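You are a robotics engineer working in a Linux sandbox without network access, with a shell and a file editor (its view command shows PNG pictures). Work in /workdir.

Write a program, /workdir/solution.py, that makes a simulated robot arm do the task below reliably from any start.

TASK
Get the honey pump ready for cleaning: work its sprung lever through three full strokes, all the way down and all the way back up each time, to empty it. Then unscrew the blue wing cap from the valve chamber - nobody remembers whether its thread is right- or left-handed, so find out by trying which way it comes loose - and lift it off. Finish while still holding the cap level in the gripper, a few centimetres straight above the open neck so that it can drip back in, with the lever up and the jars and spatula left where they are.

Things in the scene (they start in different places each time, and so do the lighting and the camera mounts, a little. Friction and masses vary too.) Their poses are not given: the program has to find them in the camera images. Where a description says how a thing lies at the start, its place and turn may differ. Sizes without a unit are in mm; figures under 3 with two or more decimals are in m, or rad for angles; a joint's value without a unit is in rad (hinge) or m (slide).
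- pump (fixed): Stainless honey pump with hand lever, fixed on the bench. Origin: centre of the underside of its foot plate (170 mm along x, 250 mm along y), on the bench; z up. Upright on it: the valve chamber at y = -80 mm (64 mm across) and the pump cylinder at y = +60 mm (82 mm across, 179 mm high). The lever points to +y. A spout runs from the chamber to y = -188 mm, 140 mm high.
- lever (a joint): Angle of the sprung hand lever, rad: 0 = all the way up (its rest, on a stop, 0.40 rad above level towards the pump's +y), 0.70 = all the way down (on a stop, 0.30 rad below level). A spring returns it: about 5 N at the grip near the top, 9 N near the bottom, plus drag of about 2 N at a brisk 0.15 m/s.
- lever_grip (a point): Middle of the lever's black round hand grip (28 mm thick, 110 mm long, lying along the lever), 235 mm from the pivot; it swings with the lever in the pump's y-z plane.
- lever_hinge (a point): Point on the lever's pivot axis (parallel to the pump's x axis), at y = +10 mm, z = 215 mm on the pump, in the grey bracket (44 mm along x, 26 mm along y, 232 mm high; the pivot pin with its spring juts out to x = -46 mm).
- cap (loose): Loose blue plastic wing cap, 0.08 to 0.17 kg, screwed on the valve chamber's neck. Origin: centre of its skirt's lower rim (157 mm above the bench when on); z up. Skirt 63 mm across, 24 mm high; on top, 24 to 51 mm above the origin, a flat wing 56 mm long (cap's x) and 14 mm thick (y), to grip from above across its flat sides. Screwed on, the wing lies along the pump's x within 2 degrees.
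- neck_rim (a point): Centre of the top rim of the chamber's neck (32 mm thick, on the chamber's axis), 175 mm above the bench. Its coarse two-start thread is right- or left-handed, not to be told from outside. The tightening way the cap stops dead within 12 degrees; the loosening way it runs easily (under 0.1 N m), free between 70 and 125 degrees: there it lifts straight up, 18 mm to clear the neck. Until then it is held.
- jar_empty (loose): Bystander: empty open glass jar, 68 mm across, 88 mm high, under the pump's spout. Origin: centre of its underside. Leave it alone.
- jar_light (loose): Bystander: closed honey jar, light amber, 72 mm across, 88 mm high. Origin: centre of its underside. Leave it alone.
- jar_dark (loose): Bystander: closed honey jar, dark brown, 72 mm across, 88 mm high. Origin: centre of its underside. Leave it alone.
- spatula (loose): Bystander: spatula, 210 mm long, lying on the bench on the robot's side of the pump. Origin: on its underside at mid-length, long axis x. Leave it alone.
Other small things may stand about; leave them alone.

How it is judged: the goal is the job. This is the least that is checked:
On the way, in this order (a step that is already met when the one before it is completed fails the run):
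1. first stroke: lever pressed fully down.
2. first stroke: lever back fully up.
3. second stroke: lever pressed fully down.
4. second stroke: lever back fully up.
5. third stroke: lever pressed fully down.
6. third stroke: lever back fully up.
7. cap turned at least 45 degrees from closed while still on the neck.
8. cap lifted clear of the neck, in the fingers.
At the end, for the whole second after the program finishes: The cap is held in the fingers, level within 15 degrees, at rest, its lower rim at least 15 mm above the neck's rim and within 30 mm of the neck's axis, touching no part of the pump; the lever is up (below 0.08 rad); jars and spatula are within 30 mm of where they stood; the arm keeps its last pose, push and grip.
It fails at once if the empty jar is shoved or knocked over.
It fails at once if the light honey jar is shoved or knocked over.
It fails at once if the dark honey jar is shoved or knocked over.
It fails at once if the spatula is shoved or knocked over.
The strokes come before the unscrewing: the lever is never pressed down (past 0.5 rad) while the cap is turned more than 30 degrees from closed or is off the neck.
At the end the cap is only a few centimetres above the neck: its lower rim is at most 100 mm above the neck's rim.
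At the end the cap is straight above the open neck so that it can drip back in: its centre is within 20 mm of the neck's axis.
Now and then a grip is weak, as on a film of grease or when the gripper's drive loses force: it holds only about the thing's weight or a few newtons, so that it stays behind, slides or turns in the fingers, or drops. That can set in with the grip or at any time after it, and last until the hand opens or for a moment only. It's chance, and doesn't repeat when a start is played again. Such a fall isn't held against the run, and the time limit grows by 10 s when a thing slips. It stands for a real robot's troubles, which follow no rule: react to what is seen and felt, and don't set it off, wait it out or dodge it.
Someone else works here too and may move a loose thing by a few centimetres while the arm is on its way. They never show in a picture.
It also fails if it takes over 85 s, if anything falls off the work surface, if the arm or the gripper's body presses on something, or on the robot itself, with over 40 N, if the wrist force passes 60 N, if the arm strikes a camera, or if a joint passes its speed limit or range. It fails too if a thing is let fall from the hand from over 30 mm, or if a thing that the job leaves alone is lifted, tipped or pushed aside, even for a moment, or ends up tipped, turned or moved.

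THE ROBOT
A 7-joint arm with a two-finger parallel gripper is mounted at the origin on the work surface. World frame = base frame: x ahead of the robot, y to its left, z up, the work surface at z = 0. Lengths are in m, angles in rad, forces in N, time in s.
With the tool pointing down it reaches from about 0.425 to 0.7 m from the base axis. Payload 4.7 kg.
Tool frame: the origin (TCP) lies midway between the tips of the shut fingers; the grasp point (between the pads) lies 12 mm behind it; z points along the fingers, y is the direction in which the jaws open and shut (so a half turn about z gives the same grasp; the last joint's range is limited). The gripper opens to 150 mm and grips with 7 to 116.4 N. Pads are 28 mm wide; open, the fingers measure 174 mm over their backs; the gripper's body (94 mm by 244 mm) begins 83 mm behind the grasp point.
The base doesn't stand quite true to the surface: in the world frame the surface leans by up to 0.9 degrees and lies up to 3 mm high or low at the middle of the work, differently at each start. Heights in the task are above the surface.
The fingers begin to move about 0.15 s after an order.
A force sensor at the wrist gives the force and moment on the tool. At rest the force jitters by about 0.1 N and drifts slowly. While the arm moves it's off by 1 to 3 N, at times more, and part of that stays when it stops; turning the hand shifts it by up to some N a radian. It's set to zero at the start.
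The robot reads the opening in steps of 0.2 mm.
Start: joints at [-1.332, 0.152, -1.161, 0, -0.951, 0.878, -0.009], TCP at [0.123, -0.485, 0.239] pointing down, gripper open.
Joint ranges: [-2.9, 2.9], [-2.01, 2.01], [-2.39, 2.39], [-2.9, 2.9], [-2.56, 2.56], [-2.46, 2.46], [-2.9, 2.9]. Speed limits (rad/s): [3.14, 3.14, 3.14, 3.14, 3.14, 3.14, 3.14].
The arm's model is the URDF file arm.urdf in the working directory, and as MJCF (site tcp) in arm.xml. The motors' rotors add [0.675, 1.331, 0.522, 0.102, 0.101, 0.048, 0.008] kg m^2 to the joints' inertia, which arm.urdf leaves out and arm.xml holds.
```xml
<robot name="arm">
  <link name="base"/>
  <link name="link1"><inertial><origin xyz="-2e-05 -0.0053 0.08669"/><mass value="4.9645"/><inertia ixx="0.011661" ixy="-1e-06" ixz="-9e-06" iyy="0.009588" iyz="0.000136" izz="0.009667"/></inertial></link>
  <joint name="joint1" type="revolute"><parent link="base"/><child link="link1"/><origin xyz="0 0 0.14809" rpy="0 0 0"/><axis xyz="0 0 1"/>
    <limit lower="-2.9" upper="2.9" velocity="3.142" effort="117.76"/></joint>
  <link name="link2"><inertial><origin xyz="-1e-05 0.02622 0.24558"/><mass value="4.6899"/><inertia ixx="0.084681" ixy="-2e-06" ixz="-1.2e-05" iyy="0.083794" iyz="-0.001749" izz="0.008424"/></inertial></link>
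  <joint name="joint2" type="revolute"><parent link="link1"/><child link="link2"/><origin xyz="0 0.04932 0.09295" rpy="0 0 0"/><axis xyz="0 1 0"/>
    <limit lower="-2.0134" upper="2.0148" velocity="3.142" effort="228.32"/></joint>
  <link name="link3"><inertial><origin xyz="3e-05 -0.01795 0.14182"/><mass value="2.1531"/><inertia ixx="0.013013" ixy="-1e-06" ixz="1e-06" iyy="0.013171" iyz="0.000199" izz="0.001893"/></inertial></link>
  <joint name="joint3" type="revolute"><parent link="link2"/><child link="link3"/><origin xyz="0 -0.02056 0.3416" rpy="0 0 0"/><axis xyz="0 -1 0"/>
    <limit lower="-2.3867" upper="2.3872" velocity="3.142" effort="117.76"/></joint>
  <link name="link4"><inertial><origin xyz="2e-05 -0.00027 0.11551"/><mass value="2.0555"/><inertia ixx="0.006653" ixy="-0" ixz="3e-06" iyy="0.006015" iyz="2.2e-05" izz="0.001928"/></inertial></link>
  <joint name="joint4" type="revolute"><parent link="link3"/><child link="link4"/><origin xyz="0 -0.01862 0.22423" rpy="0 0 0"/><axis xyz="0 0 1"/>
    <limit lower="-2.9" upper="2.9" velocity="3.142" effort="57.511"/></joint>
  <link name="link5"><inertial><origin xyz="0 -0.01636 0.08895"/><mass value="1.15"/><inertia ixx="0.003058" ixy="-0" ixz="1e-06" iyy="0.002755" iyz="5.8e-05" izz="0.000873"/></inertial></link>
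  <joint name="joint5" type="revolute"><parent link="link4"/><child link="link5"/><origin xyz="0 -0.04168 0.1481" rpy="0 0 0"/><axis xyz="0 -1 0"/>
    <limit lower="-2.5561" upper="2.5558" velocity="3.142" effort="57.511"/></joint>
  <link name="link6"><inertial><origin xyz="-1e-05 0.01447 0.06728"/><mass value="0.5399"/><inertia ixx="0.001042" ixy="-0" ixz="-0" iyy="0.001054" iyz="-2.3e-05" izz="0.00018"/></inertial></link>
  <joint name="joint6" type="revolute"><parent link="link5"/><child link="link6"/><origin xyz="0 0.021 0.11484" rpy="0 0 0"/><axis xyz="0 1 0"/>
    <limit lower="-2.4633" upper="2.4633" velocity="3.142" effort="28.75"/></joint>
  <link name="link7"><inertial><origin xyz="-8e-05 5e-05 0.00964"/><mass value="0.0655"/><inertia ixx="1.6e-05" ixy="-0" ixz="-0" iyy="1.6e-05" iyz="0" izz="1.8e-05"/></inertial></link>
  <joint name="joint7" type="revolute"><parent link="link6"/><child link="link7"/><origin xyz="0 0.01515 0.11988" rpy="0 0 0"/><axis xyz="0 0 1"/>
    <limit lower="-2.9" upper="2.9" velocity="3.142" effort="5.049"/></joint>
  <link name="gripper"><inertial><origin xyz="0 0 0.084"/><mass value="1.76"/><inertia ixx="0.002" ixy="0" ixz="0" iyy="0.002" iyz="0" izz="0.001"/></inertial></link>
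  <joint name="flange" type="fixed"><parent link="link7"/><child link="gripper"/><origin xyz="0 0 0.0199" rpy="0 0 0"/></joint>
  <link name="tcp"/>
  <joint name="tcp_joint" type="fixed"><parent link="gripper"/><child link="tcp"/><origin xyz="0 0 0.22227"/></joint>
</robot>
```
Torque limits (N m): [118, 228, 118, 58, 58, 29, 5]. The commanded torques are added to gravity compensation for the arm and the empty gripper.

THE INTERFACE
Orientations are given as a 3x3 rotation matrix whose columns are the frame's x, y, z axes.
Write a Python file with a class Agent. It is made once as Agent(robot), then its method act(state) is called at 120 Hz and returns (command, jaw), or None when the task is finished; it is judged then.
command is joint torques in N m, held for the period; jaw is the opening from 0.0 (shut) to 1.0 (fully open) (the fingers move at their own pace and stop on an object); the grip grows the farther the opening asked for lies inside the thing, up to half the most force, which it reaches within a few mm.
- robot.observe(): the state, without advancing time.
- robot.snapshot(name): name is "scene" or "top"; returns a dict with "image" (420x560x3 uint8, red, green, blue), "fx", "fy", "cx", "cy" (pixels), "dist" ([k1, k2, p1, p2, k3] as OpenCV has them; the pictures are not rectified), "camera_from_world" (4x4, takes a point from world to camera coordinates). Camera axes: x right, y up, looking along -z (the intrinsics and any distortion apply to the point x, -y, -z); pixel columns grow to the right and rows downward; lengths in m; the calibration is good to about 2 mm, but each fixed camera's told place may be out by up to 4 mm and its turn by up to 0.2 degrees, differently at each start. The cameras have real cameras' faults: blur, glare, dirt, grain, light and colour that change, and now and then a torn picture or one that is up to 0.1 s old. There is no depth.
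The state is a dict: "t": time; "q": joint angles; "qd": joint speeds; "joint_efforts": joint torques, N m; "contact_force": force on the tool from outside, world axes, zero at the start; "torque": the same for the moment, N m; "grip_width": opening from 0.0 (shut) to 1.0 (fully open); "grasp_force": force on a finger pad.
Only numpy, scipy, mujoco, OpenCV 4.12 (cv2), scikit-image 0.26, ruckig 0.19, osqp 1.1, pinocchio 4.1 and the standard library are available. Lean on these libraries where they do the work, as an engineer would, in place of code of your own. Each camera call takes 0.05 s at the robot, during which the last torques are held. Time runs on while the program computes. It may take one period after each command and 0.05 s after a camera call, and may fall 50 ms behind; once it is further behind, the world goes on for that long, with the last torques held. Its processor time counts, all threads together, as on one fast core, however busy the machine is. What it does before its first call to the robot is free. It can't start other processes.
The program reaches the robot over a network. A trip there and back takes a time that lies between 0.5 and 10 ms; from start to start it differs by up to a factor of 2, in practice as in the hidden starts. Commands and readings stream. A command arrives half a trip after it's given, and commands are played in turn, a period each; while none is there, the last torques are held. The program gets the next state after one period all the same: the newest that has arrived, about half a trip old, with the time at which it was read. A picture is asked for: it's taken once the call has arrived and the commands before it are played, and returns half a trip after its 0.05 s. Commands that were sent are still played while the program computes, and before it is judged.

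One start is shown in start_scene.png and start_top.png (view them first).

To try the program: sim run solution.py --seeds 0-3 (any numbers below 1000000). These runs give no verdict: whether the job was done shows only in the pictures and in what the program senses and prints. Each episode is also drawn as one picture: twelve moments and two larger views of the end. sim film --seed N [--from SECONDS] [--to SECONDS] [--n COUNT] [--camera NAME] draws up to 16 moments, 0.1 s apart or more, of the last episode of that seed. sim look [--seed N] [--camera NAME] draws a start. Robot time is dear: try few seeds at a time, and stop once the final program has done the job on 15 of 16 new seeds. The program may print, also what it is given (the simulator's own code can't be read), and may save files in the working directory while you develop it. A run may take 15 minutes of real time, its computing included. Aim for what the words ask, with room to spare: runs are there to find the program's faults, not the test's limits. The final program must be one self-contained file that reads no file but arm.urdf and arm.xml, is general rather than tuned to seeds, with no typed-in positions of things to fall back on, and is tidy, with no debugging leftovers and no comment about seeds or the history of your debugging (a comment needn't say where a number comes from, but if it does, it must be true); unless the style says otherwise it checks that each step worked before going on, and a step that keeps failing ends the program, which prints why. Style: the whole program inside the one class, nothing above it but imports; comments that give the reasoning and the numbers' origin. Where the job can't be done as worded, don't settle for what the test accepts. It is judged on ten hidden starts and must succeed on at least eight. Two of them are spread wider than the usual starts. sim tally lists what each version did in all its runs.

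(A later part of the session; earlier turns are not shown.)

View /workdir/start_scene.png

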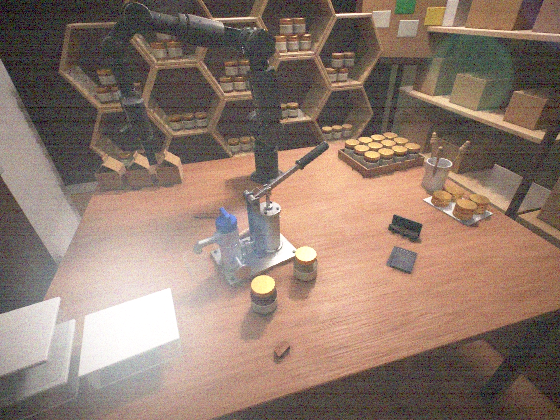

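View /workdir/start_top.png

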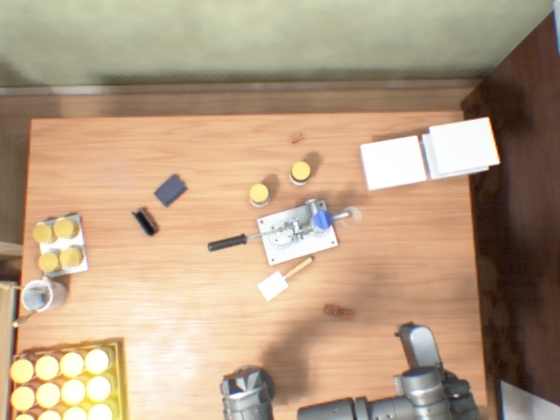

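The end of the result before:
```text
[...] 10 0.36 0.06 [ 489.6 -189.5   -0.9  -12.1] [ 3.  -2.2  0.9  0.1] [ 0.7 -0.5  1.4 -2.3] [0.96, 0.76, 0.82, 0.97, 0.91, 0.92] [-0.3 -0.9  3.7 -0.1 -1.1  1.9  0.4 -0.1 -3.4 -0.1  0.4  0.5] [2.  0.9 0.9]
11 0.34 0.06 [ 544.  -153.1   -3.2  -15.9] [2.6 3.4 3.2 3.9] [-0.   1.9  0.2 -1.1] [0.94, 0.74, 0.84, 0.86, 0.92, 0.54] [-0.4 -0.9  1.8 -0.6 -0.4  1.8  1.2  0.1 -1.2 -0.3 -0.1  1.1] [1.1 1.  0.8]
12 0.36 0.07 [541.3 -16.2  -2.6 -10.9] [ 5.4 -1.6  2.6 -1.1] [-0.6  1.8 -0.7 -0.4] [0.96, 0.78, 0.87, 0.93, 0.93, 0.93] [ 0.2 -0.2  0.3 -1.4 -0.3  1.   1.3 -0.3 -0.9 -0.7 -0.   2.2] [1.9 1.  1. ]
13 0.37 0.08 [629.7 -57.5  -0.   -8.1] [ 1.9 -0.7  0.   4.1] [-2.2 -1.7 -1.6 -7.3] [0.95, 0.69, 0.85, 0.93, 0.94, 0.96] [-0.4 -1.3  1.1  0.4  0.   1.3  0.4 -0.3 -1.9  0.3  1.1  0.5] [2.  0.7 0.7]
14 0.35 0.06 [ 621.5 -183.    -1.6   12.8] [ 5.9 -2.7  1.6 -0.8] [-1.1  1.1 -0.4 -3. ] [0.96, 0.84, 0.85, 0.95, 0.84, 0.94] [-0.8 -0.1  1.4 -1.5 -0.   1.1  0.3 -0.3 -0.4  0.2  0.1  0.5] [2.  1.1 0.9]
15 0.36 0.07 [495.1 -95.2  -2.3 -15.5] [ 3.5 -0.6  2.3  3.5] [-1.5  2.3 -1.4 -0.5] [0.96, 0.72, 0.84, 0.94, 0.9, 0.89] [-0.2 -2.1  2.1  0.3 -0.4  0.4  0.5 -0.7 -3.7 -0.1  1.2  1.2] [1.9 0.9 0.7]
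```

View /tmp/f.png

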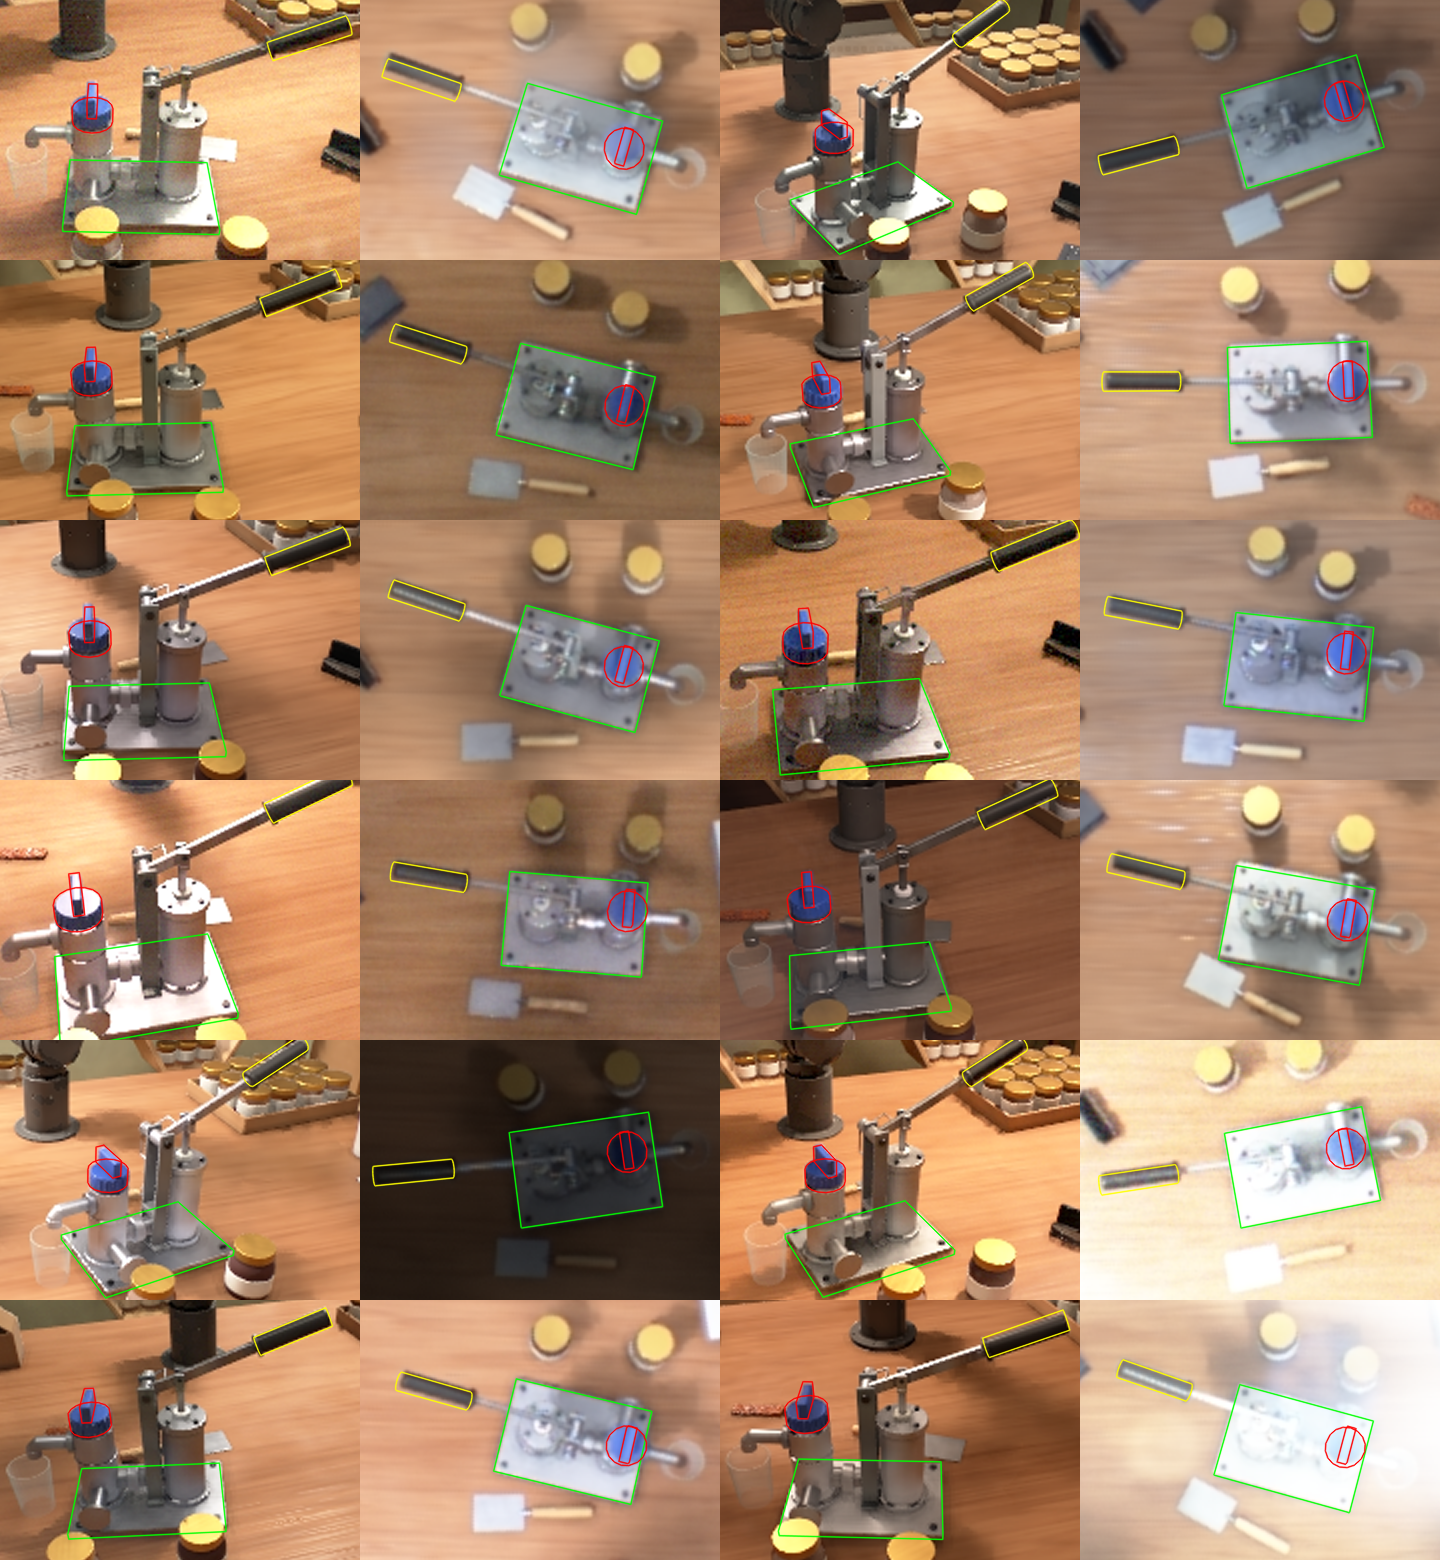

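```bash
cd /workdir; cat > dev/ident.py <<'E'
import numpy as np, pickle, mujoco
class Agent:
    def __init__(s, robot):
        s.m=mujoco.MjModel.from_xml_path('arm.xml'); s.d=mujoco.MjData(s.m); s.k=0; s.log=[]; s.q0=None
    def act(s, st):
        q,qd=st['q'],st['qd']
        if s.q0 is None: s.q0=q.copy()
        t=s.k/120; s.k+=1
        A=np.array([.35,-.15,.2,.25,.2,-.3,.8])
        if t<6: w=2*np.pi/6; u=t; g=1
        elif t<8: w=2*np.pi/2; u=t-6; g=1
        elif t<12: w=2*np.pi/4; u=t-8; g=.03
        else: w=1;u=0;g=0
        A=A*g
        qr=s.q0+A*(1-np.cos(w*u))/2; vr=A*w*np.sin(w*u)/2; ar=A*w*w*np.cos(w*u)/2
        s.d.qpos[:]=q; mujoco.mj_forward(s.m,s.d); M=np.zeros((7,7)); mujoco.mj_fullM(s.m,M,s.d.qM) if hasattr(s.d,'qM') else mujoco.mj_fullM(s.m,s.d,M)
        Kp=np.array([700,1000,600,120,120,50,8]); Kd=np.array([45,65,32,5,5,2.2,.35])
        tau=M@ar+Kp*(qr-q)+Kd*(vr-qd)
        s.log.append(dict(st,qr=qr,vr=vr,ar=ar,tau=tau,ff=M@ar,g=s.d.qfrc_bias.copy()))
        if t>13:
            pickle.dump(s.log,open('/workdir/dev/ident.pkl','wb')); print(np.diag(M)); return None
        return tau,(1.0 if t<3 else 0.0 if t<8 else 0.3)
E
cat > dev/plot.py <<'E'
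import cv2,numpy as np
def plot(panels,fn='/tmp/p.png',W=1500,H=170,marks=()):
    cols=[(0,0,220),(0,150,0),(220,0,0),(0,160,200),(180,0,180),(160,160,0),(0,0,0)]; out=[]
    for name,x,Y in panels:
        Y=np.array(Y,float).reshape(len(x),-1); x=np.array(x); im=np.full((H,W,3),255,np.uint8)
        lo,hi=np.nanmin(Y),np.nanmax(Y); hi+=1e-9
        fx=lambda a:60+(a-x.min())/(np.ptp(x)+1e-12)*(W-70); fy=lambda a:H-15-(a-lo)/(hi-lo)*(H-30)
        for v in np.linspace(lo,hi,5): cv2.line(im,(60,int(fy(v))),(W,int(fy(v))),(230,)*3); cv2.putText(im,f'{v:.4g}',(0,int(fy(v))+4),0,.38,(0,0,0))
        for v in np.linspace(x.min(),x.max(),13): cv2.line(im,(int(fx(v)),0),(int(fx(v)),H),(230,)*3); cv2.putText(im,f'{v:.3g}',(int(fx(v))-15,H-2),0,.38,(0,0,0))
        if lo<0<hi: cv2.line(im,(60,int(fy(0))),(W,int(fy(0))),(150,)*3)
        for i in range(Y.shape[1]): cv2.polylines(im,[np.c_[fx(x),fy(Y[:,i])].astype(np.int32)],False,cols[i%7],1,cv2.LINE_AA)
        cv2.putText(im,name,(70,12),0,.45,(0,0,0)); out.append(im)
    cv2.imwrite(fn,np.vstack(out))
E
sim run dev/ident.py --seeds 2; cat > dev/an.py <<'E'
import pickle,numpy as np,sys
sys.path.insert(0,'dev'); from plot import plot
L=pickle.load(open('dev/ident.pkl','rb')); g=lambda k:np.array([l[k] for l in L]); t=g('t')
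np.set_printoptions(precision=3,suppress=True)
f=g('tau')-g('ff'); qd=g('qd')
for j in range(7):
    m=(abs(qd[:,j])>.02)&(t<8)&(t>.5); A=np.c_[np.sign(qd[m,j]),qd[m,j],np.ones(m.sum())]; c=np.linalg.lstsq(A,f[m,j],rcond=None)[0]; print(j,c,np.std(A@c-f[m,j]),g('g')[0,j])
print(np.unique(np.diff(t).round(4),return_counts=True))
e=g('qr')-g('q')
plot([('err123',t,e[:,:3]*1e3),('err4567',t,e[:,3:]*1e3),('fric123',t,f[:,:3]),('fric4-7',t,f[:,3:]),('qd',t,qd),('F',t,g('contact_force')),('T',t,g('torque')),('grip',t,np.c_[g('grip_width')*150,g('grasp_force')])])
E
python dev/an.py
```

View /tmp/p.png

```text
seed 2: stopped at 0.00 s: the program stopped with an error, or used up its computing time (0.0 s)
  peaks (forces smoothed over 0.04 s; joint_speed as a share of its limit): {'wrist_N': 0.0, 'joint_speed': 0.0}
  printed:
    Traceback (most recent call last):
      File "/workdir/dev/ident.py", line 16, in act
        s.d.qpos[:]=q; mujoco.mj_forward(s.m,s.d); M=np.zeros((7,7)); mujoco.mj_fullM(s.m,M,s.d.qM) if hasattr(s.d,'qM') else mujoco.mj_fullM(s.m,s.d,M)
                                                                      ~~~~~~~~~~~~~~~^^^^^^^^^^^^^^
    TypeError: mj_fullM(): incompatible function arguments. The following argument types are supported:
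        1. (m: mujoco._structs.MjModel, d: mujoco._structs.MjData, dst: typing.Annotated[numpy.typing.NDArray[numpy.float64], "[m, n]", "flags.writeable", "flags.c_contiguous"]) -> None
    
    Invoked with: <mujoco._structs.MjModel object at 0x7f4ae5e3ef30>, array([[0., 0., 0., 0., 0., 0., 0.],
           [0., 0., 0., 0., 0., 0., 0.],
           [0., 0., 0., 0., 0., 0., 0.],
           [0., 0., 0., 0., 0., 0., 0.],
           [0., 0., 0., 0., 0., 0., 0.],
           [0., 0., 0., 0., 0., 0., 0.],
           [0., 0., 0., 0., 0., 0., 0.]]), array([ 1.98880029e+00,  3.84426816e+00, -8.67301531e-02,  1.58526407e+00,
           -1.15478732e+00, -1.66687471e-03,  3.04694344e-01, -3.25168014e-02,
            4.28296552e-02,  3.64052306e-01,  3.02832166e-01, -3.70646379e-03,
            2.39006518e-01, -2.30439949e-02, -6.13837493e-04,  1.42949081e-01,
           -1.26765950e-01, -6.41251496e-04, -8.36229559e-02, -6.49077674e-02,
            2.35135787e-03,  8.87800058e-03, -4.30469866e-07,  6.73043259e-07,
           -2.70124299e-04, -4.00029679e-06,  5.12872644e-06, -1.02026926e-03])
1 run
Traceback (most recent call last):
  File "/workdir/dev/an.py", line 3, in <module>
    L=pickle.load(open('dev/ident.pkl','rb')); g=lambda k:np.array([l[k] for l in L]); t=g('t')
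                  ~~~~^^^^^^^^^^^^^^^^^^^^^^
FileNotFoundError: [Errno 2] No such file or directory: 'dev/ident.pkl'
```

```text
The path /tmp/p.png does not exist. Please provide a valid path.
```

```bash
cd /workdir; sed -i "s/mujoco.mj_fullM(s.m,M,s.d.qM) if hasattr(s.d,'qM') else //" dev/ident.py; sim run dev/ident.py --seeds 2; python dev/an.py
```

View /tmp/p.png

```text
seed 2: ran (14.31 s)
  peaks (forces smoothed over 0.04 s; joint_speed as a share of its limit): {'wrist_N': 7.16, 'joint_speed': 0.4}
  printed:
    [1.99168066 3.89880259 1.60500017 0.30553233 0.30460617 0.14294908
     0.008878  ]
seed 2 drawn, picture: /workdir/pics/film_18_2.png
1 run
0 [ 4.027  2.655 -0.034] 0.8458350482146945 0.0
1 [12.144  4.223 -0.157] 1.561339587824449 -30.550475435060946
2 [10.157  2.772  0.015] 1.0827776924887276 24.688775938003104
3 [2.559 1.001 0.009] 0.31603366846139797 -0.7384284622137133
4 [ 2.56   1.126 -0.03 ] 0.3854113349270119 2.660629517141974
5 [1.411 0.572 0.027] 0.25140577272479986 0.11060334310115127
6 [ 0.178  0.404 -0.   ] 0.011887507174065502 -1.0579765972011657e-06
(array([0.008, 0.008]), array([1041,  520]))
```

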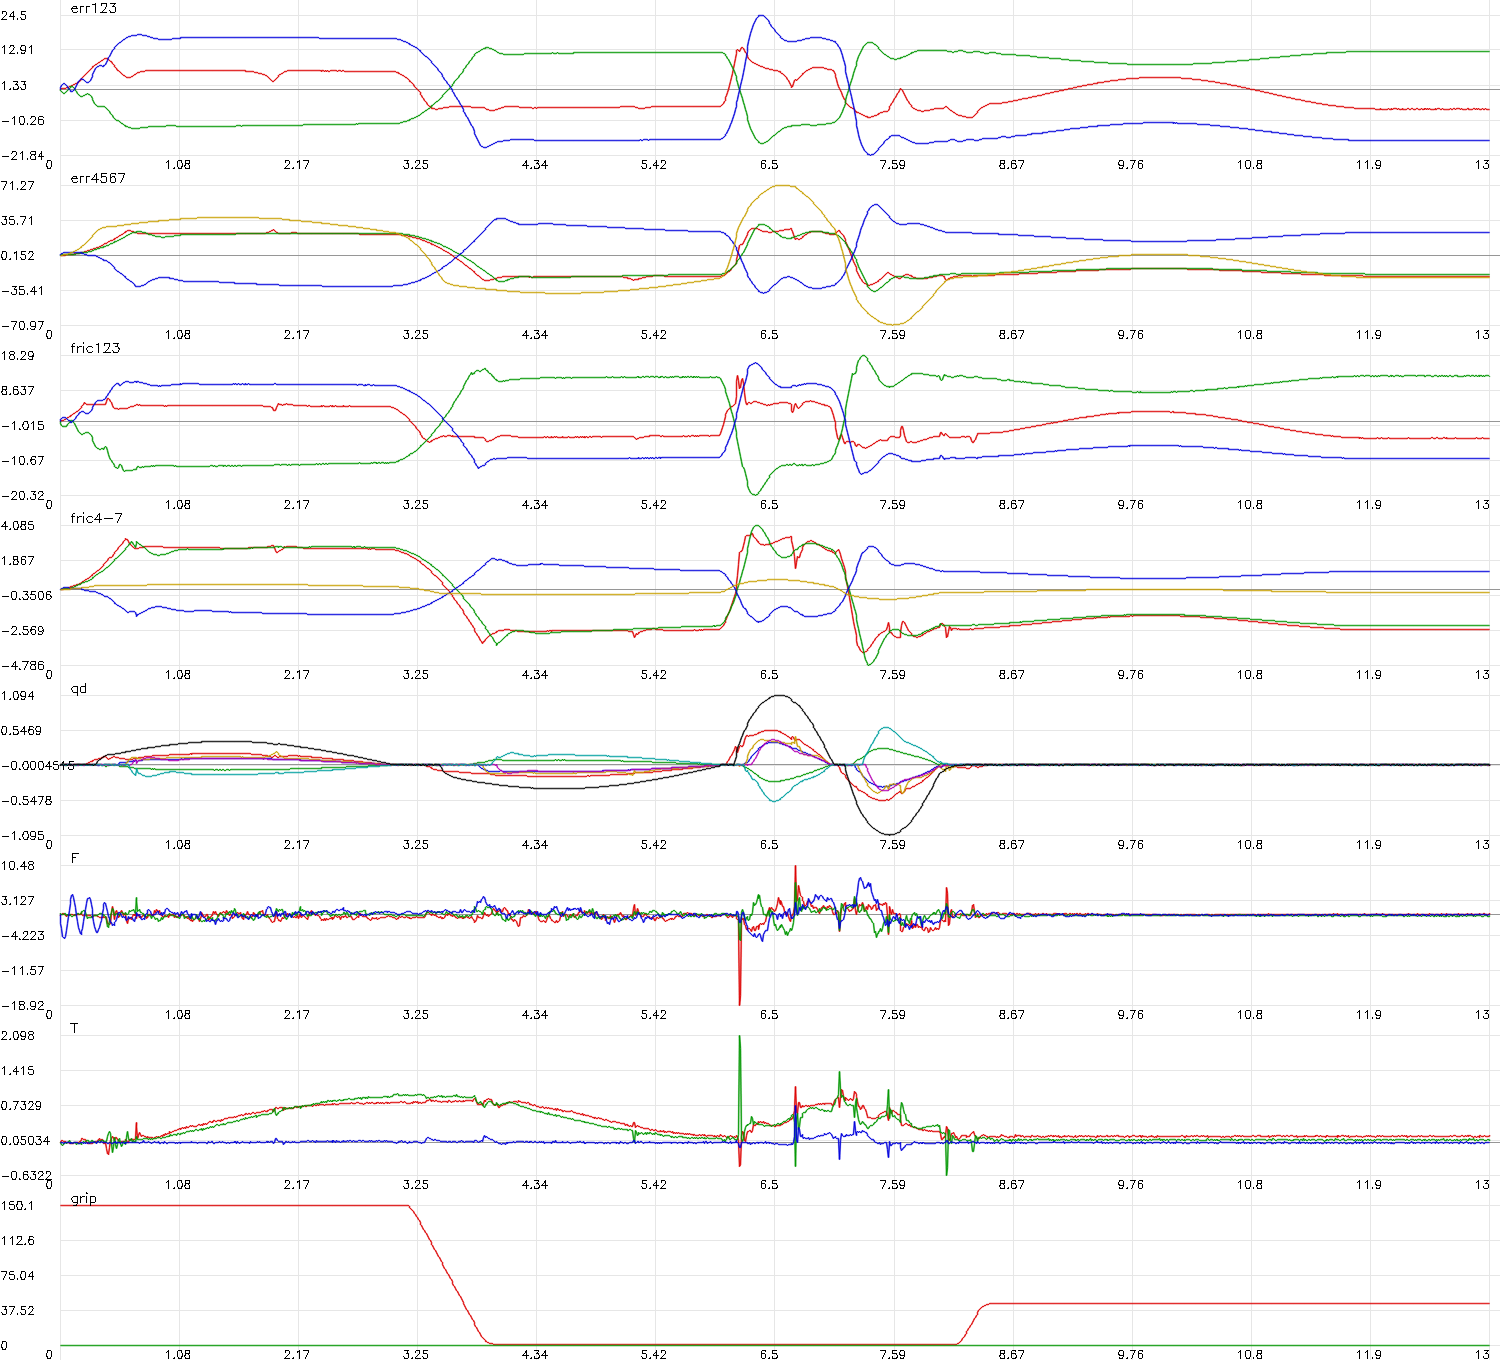

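```bash
cd /workdir; cat >> dev/an.py <<'E'
from scipy.integrate import cumulative_trapezoid as ct
th=ct(qd,t,axis=0,initial=0); dq=(th-(g('q')-g('q')[0]))*1e3
plot([(f'defl{j+1}',t,dq[:,j]) for j in range(7)]+[('g',t,g('g')[:,1:3]*[-1,1])])
for j in range(7):
    m=(abs(qd[:,j])>.02)&(t<6)&(t>1); A=np.c_[np.sign(qd[m,j]),qd[m,j],np.sign(qd[m,j])*abs(g('g')[m,j])]; c=np.linalg.lstsq(A,f[m,j],rcond=None)[0]; print(j,c,np.std(A@c-f[m,j]),np.ptp(g('g')[m,j]))
E
python dev/an.py
```

View /tmp/p.png

```text
0 [ 4.027  2.655 -0.034] 0.8458350482146945 0.0
1 [12.144  4.223 -0.157] 1.561339587824449 -30.550475435060946
2 [10.157  2.772  0.015] 1.0827776924887276 24.688775938003104
3 [2.559 1.001 0.009] 0.31603366846139797 -0.7384284622137133
4 [ 2.56   1.126 -0.03 ] 0.3854113349270119 2.660629517141974
5 [1.411 0.572 0.027] 0.25140577272479986 0.11060334310115127
6 [ 0.178  0.404 -0.   ] 0.011887507174065502 -1.0579765972011657e-06
(array([0.008, 0.008]), array([1041,  520]))
0 [4.153 1.016 0.   ] 0.2757728029913782 0.0
1 [10.392 -3.086  0.067] 0.4722276230413263 3.9053788107672744
2 [6.528 0.712 0.142] 0.28928972318022184 0.935025473755708
3 [2.478 0.911 0.165] 0.08945509984584435 1.2555519680534686
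4 [1.982 1.102 0.111] 0.07542362208260595 3.26538297230159
5 [1.151 0.526 0.154] 0.04904291284939182 2.667708219038193
6 [  0.176   0.401 216.29 ] 0.0042326558730722995 2.0994471813751137e-05
```

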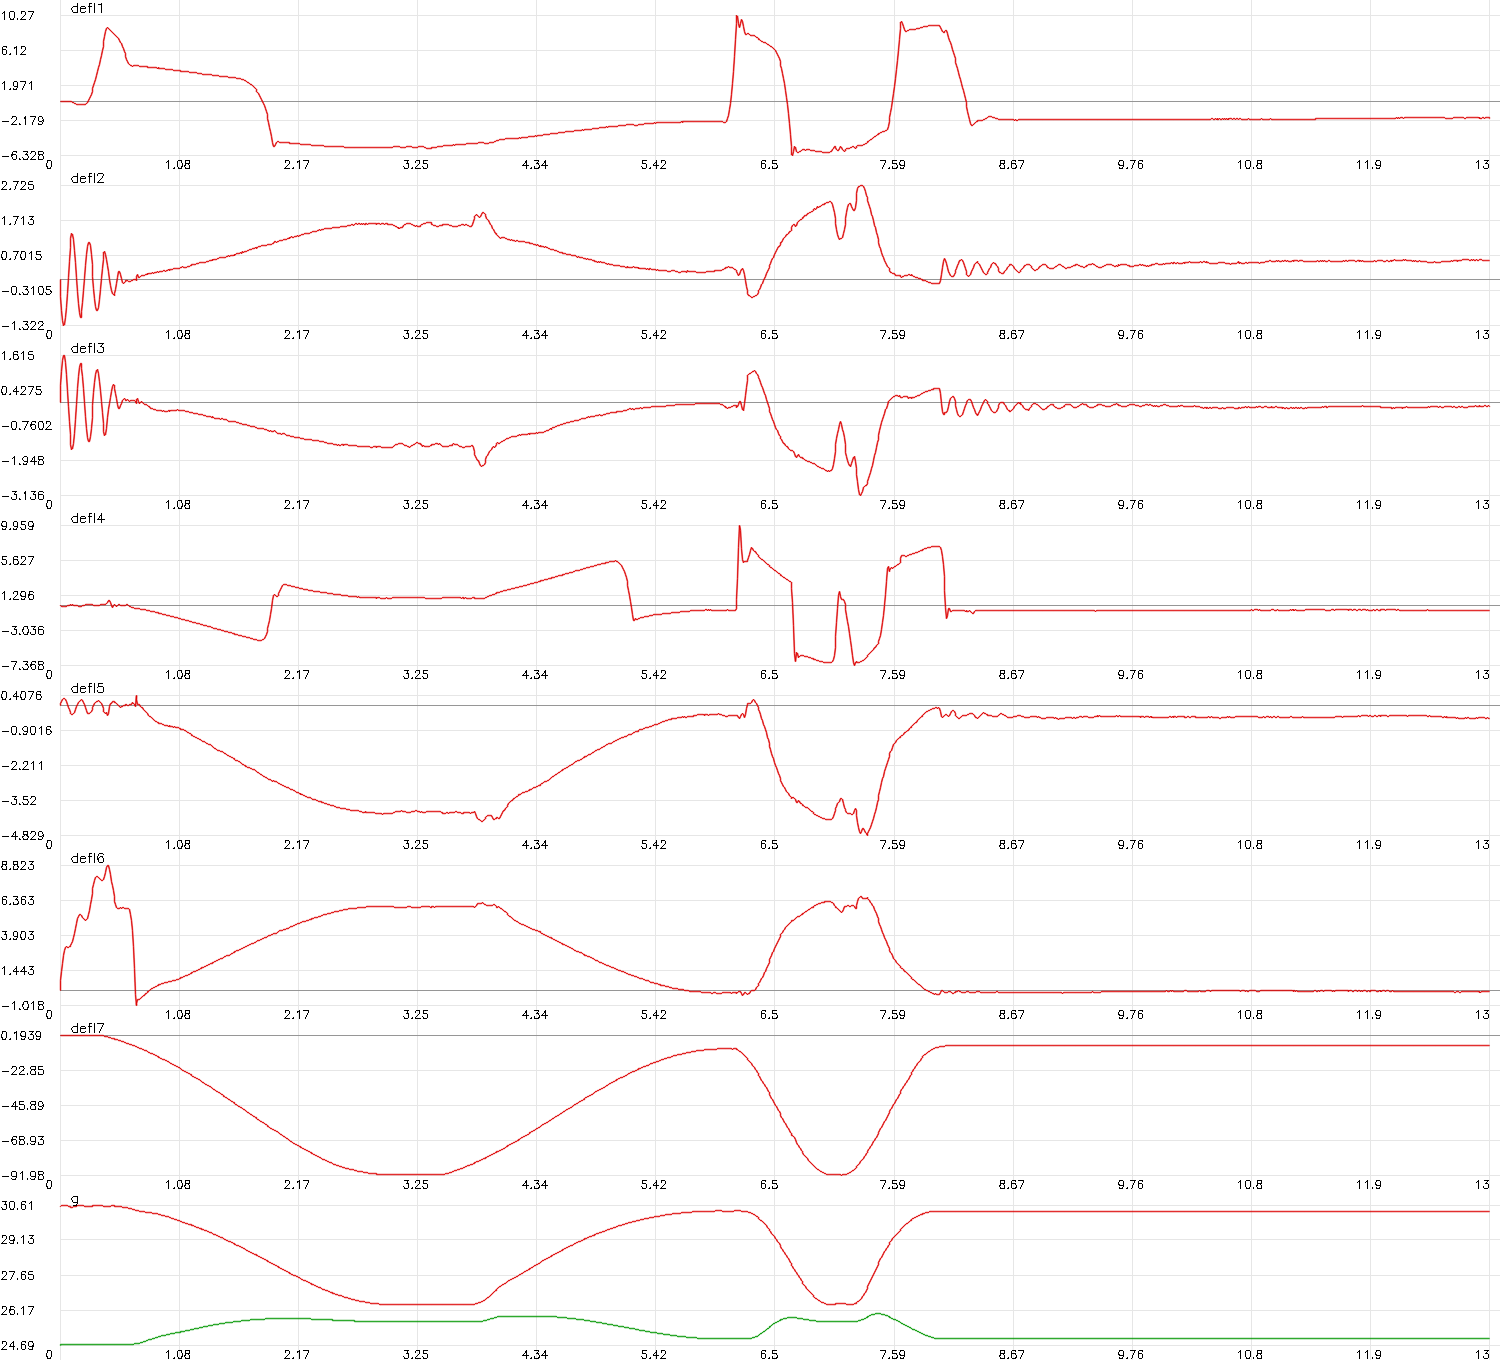

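```bash
cd /workdir; cat > dev/local.py <<'E'
import numpy as np, mujoco, sys
sys.path.insert(0,'dev'); from plot import plot
class Plant:
    def __init__(s,q0,delay=1,fs=1.,ks=1.):
        s.m=mujoco.MjModel.from_xml_path('arm.xml'); s.Jm=s.m.dof_armature.copy(); s.m.dof_armature[:]=[0,0,0,0,0,0,.001]; s.m.opt.timestep=1/2400; s.d=mujoco.MjData(s.m)
        s.K=np.array([8000,12000,8000,3000,3000,1500,200])*ks; s.D=s.K*np.array([.002,.0008,.0008,.001,.001,.001,.001]); s.b=np.array([5,5,5,5,5,5,0])*1e-3
        s.d.qpos[:]=q0; mujoco.mj_forward(s.m,s.d); g=s.d.qfrc_bias.copy(); s.th=q0+g/s.K+np.sign(g)*s.b*(abs(g)>.3); s.w=np.zeros(7)
        s.f0=np.array([4.1,8,6.5,2.5,2,1.15,.176])*fs; s.v=np.array([1,1,1,1,1,.5,.4]); s.buf=[np.zeros(7)]*delay; s.env=None; s.F=np.zeros(3); s.t=0; s.dg=mujoco.MjData(s.m)
    def step(s,tau):
        s.buf.append(tau); tau=s.buf.pop(0); h=s.m.opt.timestep; s.dg.qpos[:]=s.d.qpos; mujoco.mj_forward(s.m,s.dg); g=s.dg.qfrc_bias
        J=np.zeros((3,7)); mujoco.mj_jacSite(s.m,s.dg,J,None,0)
        for i in range(20):
            x=s.th-s.d.qpos; z=x-np.clip(x,-s.b,s.b); ts=s.K*z+(s.D*(z!=0)+.1)*(s.w-s.d.qvel)
            s.F=s.env(s.t,s.d.site_xpos[0],J@s.d.qvel) if s.env else np.zeros(3)
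            s.d.qfrc_applied[:]=ts+J.T@s.F; mujoco.mj_step(s.m,s.d)
            w=s.w+h*(tau+g-ts-s.v*s.w)/s.Jm; f=(s.f0+.14*abs(ts))*h/s.Jm; s.w=np.sign(w)*np.maximum(abs(w)-f,0); s.th+=h*s.w; s.t+=h
        return dict(q=s.d.qpos.copy(),qd=s.w+np.random.randn(7)*5e-4,F=s.F.copy(),p=s.d.site_xpos[0].copy())
def run(P,delay,fs,ks=1):
    q0=np.array([0,.45,-.9,0,-.9,.89,0]); pl=Plant(q0,delay,fs,ks); m=mujoco.MjModel.from_xml_path('arm.xml'); d=mujoco.MjData(m)
    st=pl.step(np.zeros(7)); qr=st['q'].copy(); vr=np.zeros(7); I=np.zeros(7); th=qr.copy(); dt=1/120; log=[]; Ff=np.zeros(3); M=np.zeros((7,7))
    for k in range(120*13):
        t=k*dt; d.qpos[:]=qr; mujoco.mj_forward(m,d); J=np.zeros((6,7)); mujoco.mj_jacSite(m,d,J[:3],J[3:],0); pr=d.site_xpos[0].copy(); mujoco.mj_fullM(m,d,M)
        v=np.zeros(6); Ff+=.3*(st['F']-Ff)
        if .5<t<2.5: v[:3]=np.array([0,.03,-.12])*np.sin(np.pi*(t-.5))*1.
        if 3<t<4: v[:3]=np.array([.01,-.01,-.02])*np.sin(np.pi*(t-3))
        if k==120*6:
            c=st['p'].copy()
            def env(t,p,vv):
                a=np.clip(t-7.5,0,3)*.75
                return 3e4*(c+np.array([.005*(np.cos(a)-1),.005*np.sin(a)+.004*np.clip((t-6)*5,0,1),.002*a])-p)-40*vv
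            pl.env=env
        if t>6: v[:3]=np.clip((Ff-np.clip(Ff,-1.5,1.5))*P['adm'],-.02,.02)
        vn=np.linalg.pinv(J)@v; vn=vr+.4*(vn-vr); ar=(vn-vr)/dt; vr=vn; qr=qr+vr*dt
        th=th+st['qd']*dt; th+=(st['q']-th)*np.minimum(dt/P['T'],1)
        e=qr-th; fr=np.array([4.1,8,6.5,2.5,2,1.15,.176])+.14*abs(d.qfrc_bias)
        ez=e-np.clip(e,-P['dz'],P['dz'])
        I=np.clip(I*(1-dt*P['leak'])+P['ki']*P['Kp']*ez*dt,-.6*fr,.6*fr)
        tau=M@ar*(t<6)+P['Kp']*e+P['Kd']*(vr-st['qd'])+I+P['c']*fr*np.tanh(vr/P['v0']+e/P['e0'])+np.array([1,1,1,1,1,.5,.4])*vr
        st=pl.step(tau); log.append(np.r_[t,(st['p']-pr)*1e3,st['F'],st['qd']])
    return np.array(log)
if __name__=='__main__':
    P=dict(Kp=np.array([1200,2500,1500,250,300,120,15.]),Kd=np.array([55,90,40,6,7,3,.35]),T=np.array([.15,.05,.05,.15,.05,.15,.001]),dz=3e-4,leak=0,ki=3,c=.7,v0=.01,e0=.004,adm=.001)
    for a in sys.argv[1:]: exec(a,None,P)
    pan=[]
    for delay,fs in((1,1.3),(2,1),(3,.75)):
        L=run(P,delay,fs); t=L[:,0]; pan+=[(f'err d{delay} f{fs}',t,L[:,1:4]),('F',t,L[:,4:7]),('qd',t,np.clip(L[:,7:],-.1,.1))]
    plot(pan,H=140)
E
time python dev/local.py
```

View /tmp/p.png

```text
WARNING: Nan, Inf or huge value in QACC at DOF 3. The simulation is unstable. Time = 1.5725.


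real	0m3.491s
user	0m3.683s
sys	0m0.044s
```

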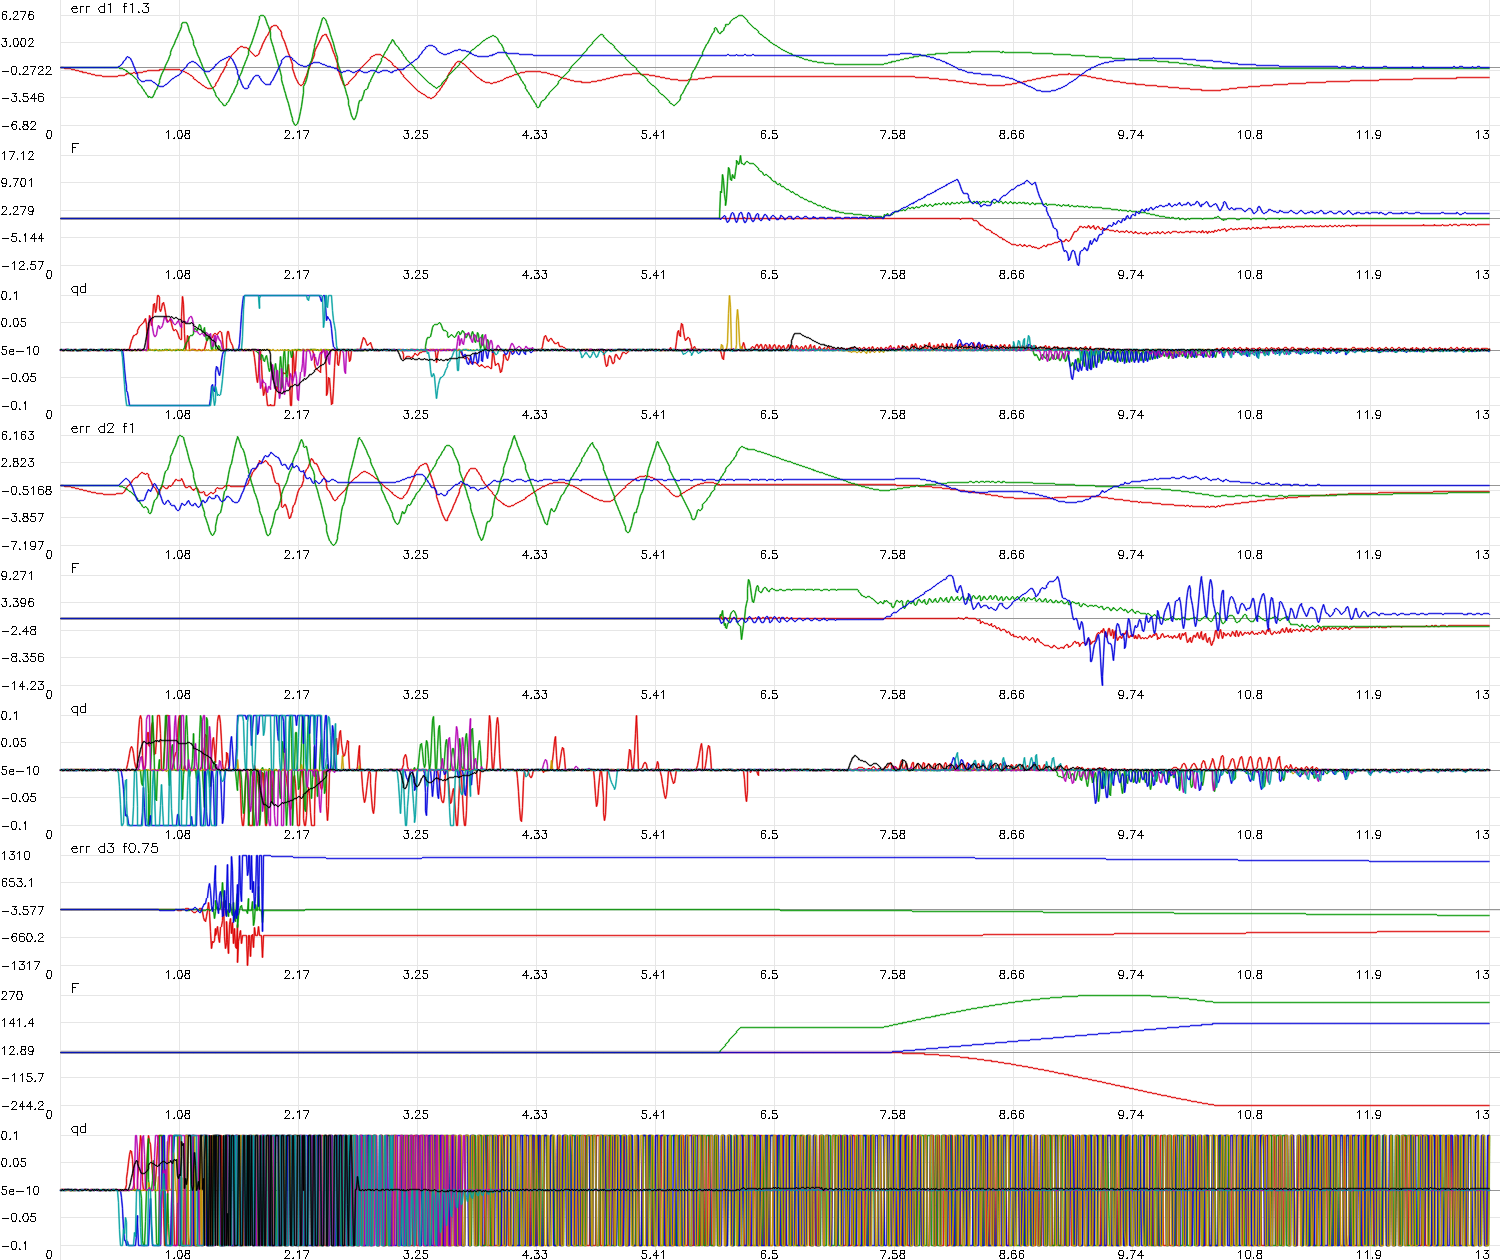

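```bash
cd /workdir; sed -i 's/((1,1.3),(2,1),(3,.75))/((0,1.3),(1,1),(2,.75))/' dev/local.py; python dev/local.py "Kp=np.array([900,2000,1100,180,220,90,10.]);Kd=np.array([36,65,28,4,4.5,2,.25]);T=np.array([.8,.1,.1,.8,.1,.6,.001]);e0=.006;ki=2;adm=.0008"
```

View /tmp/p.png

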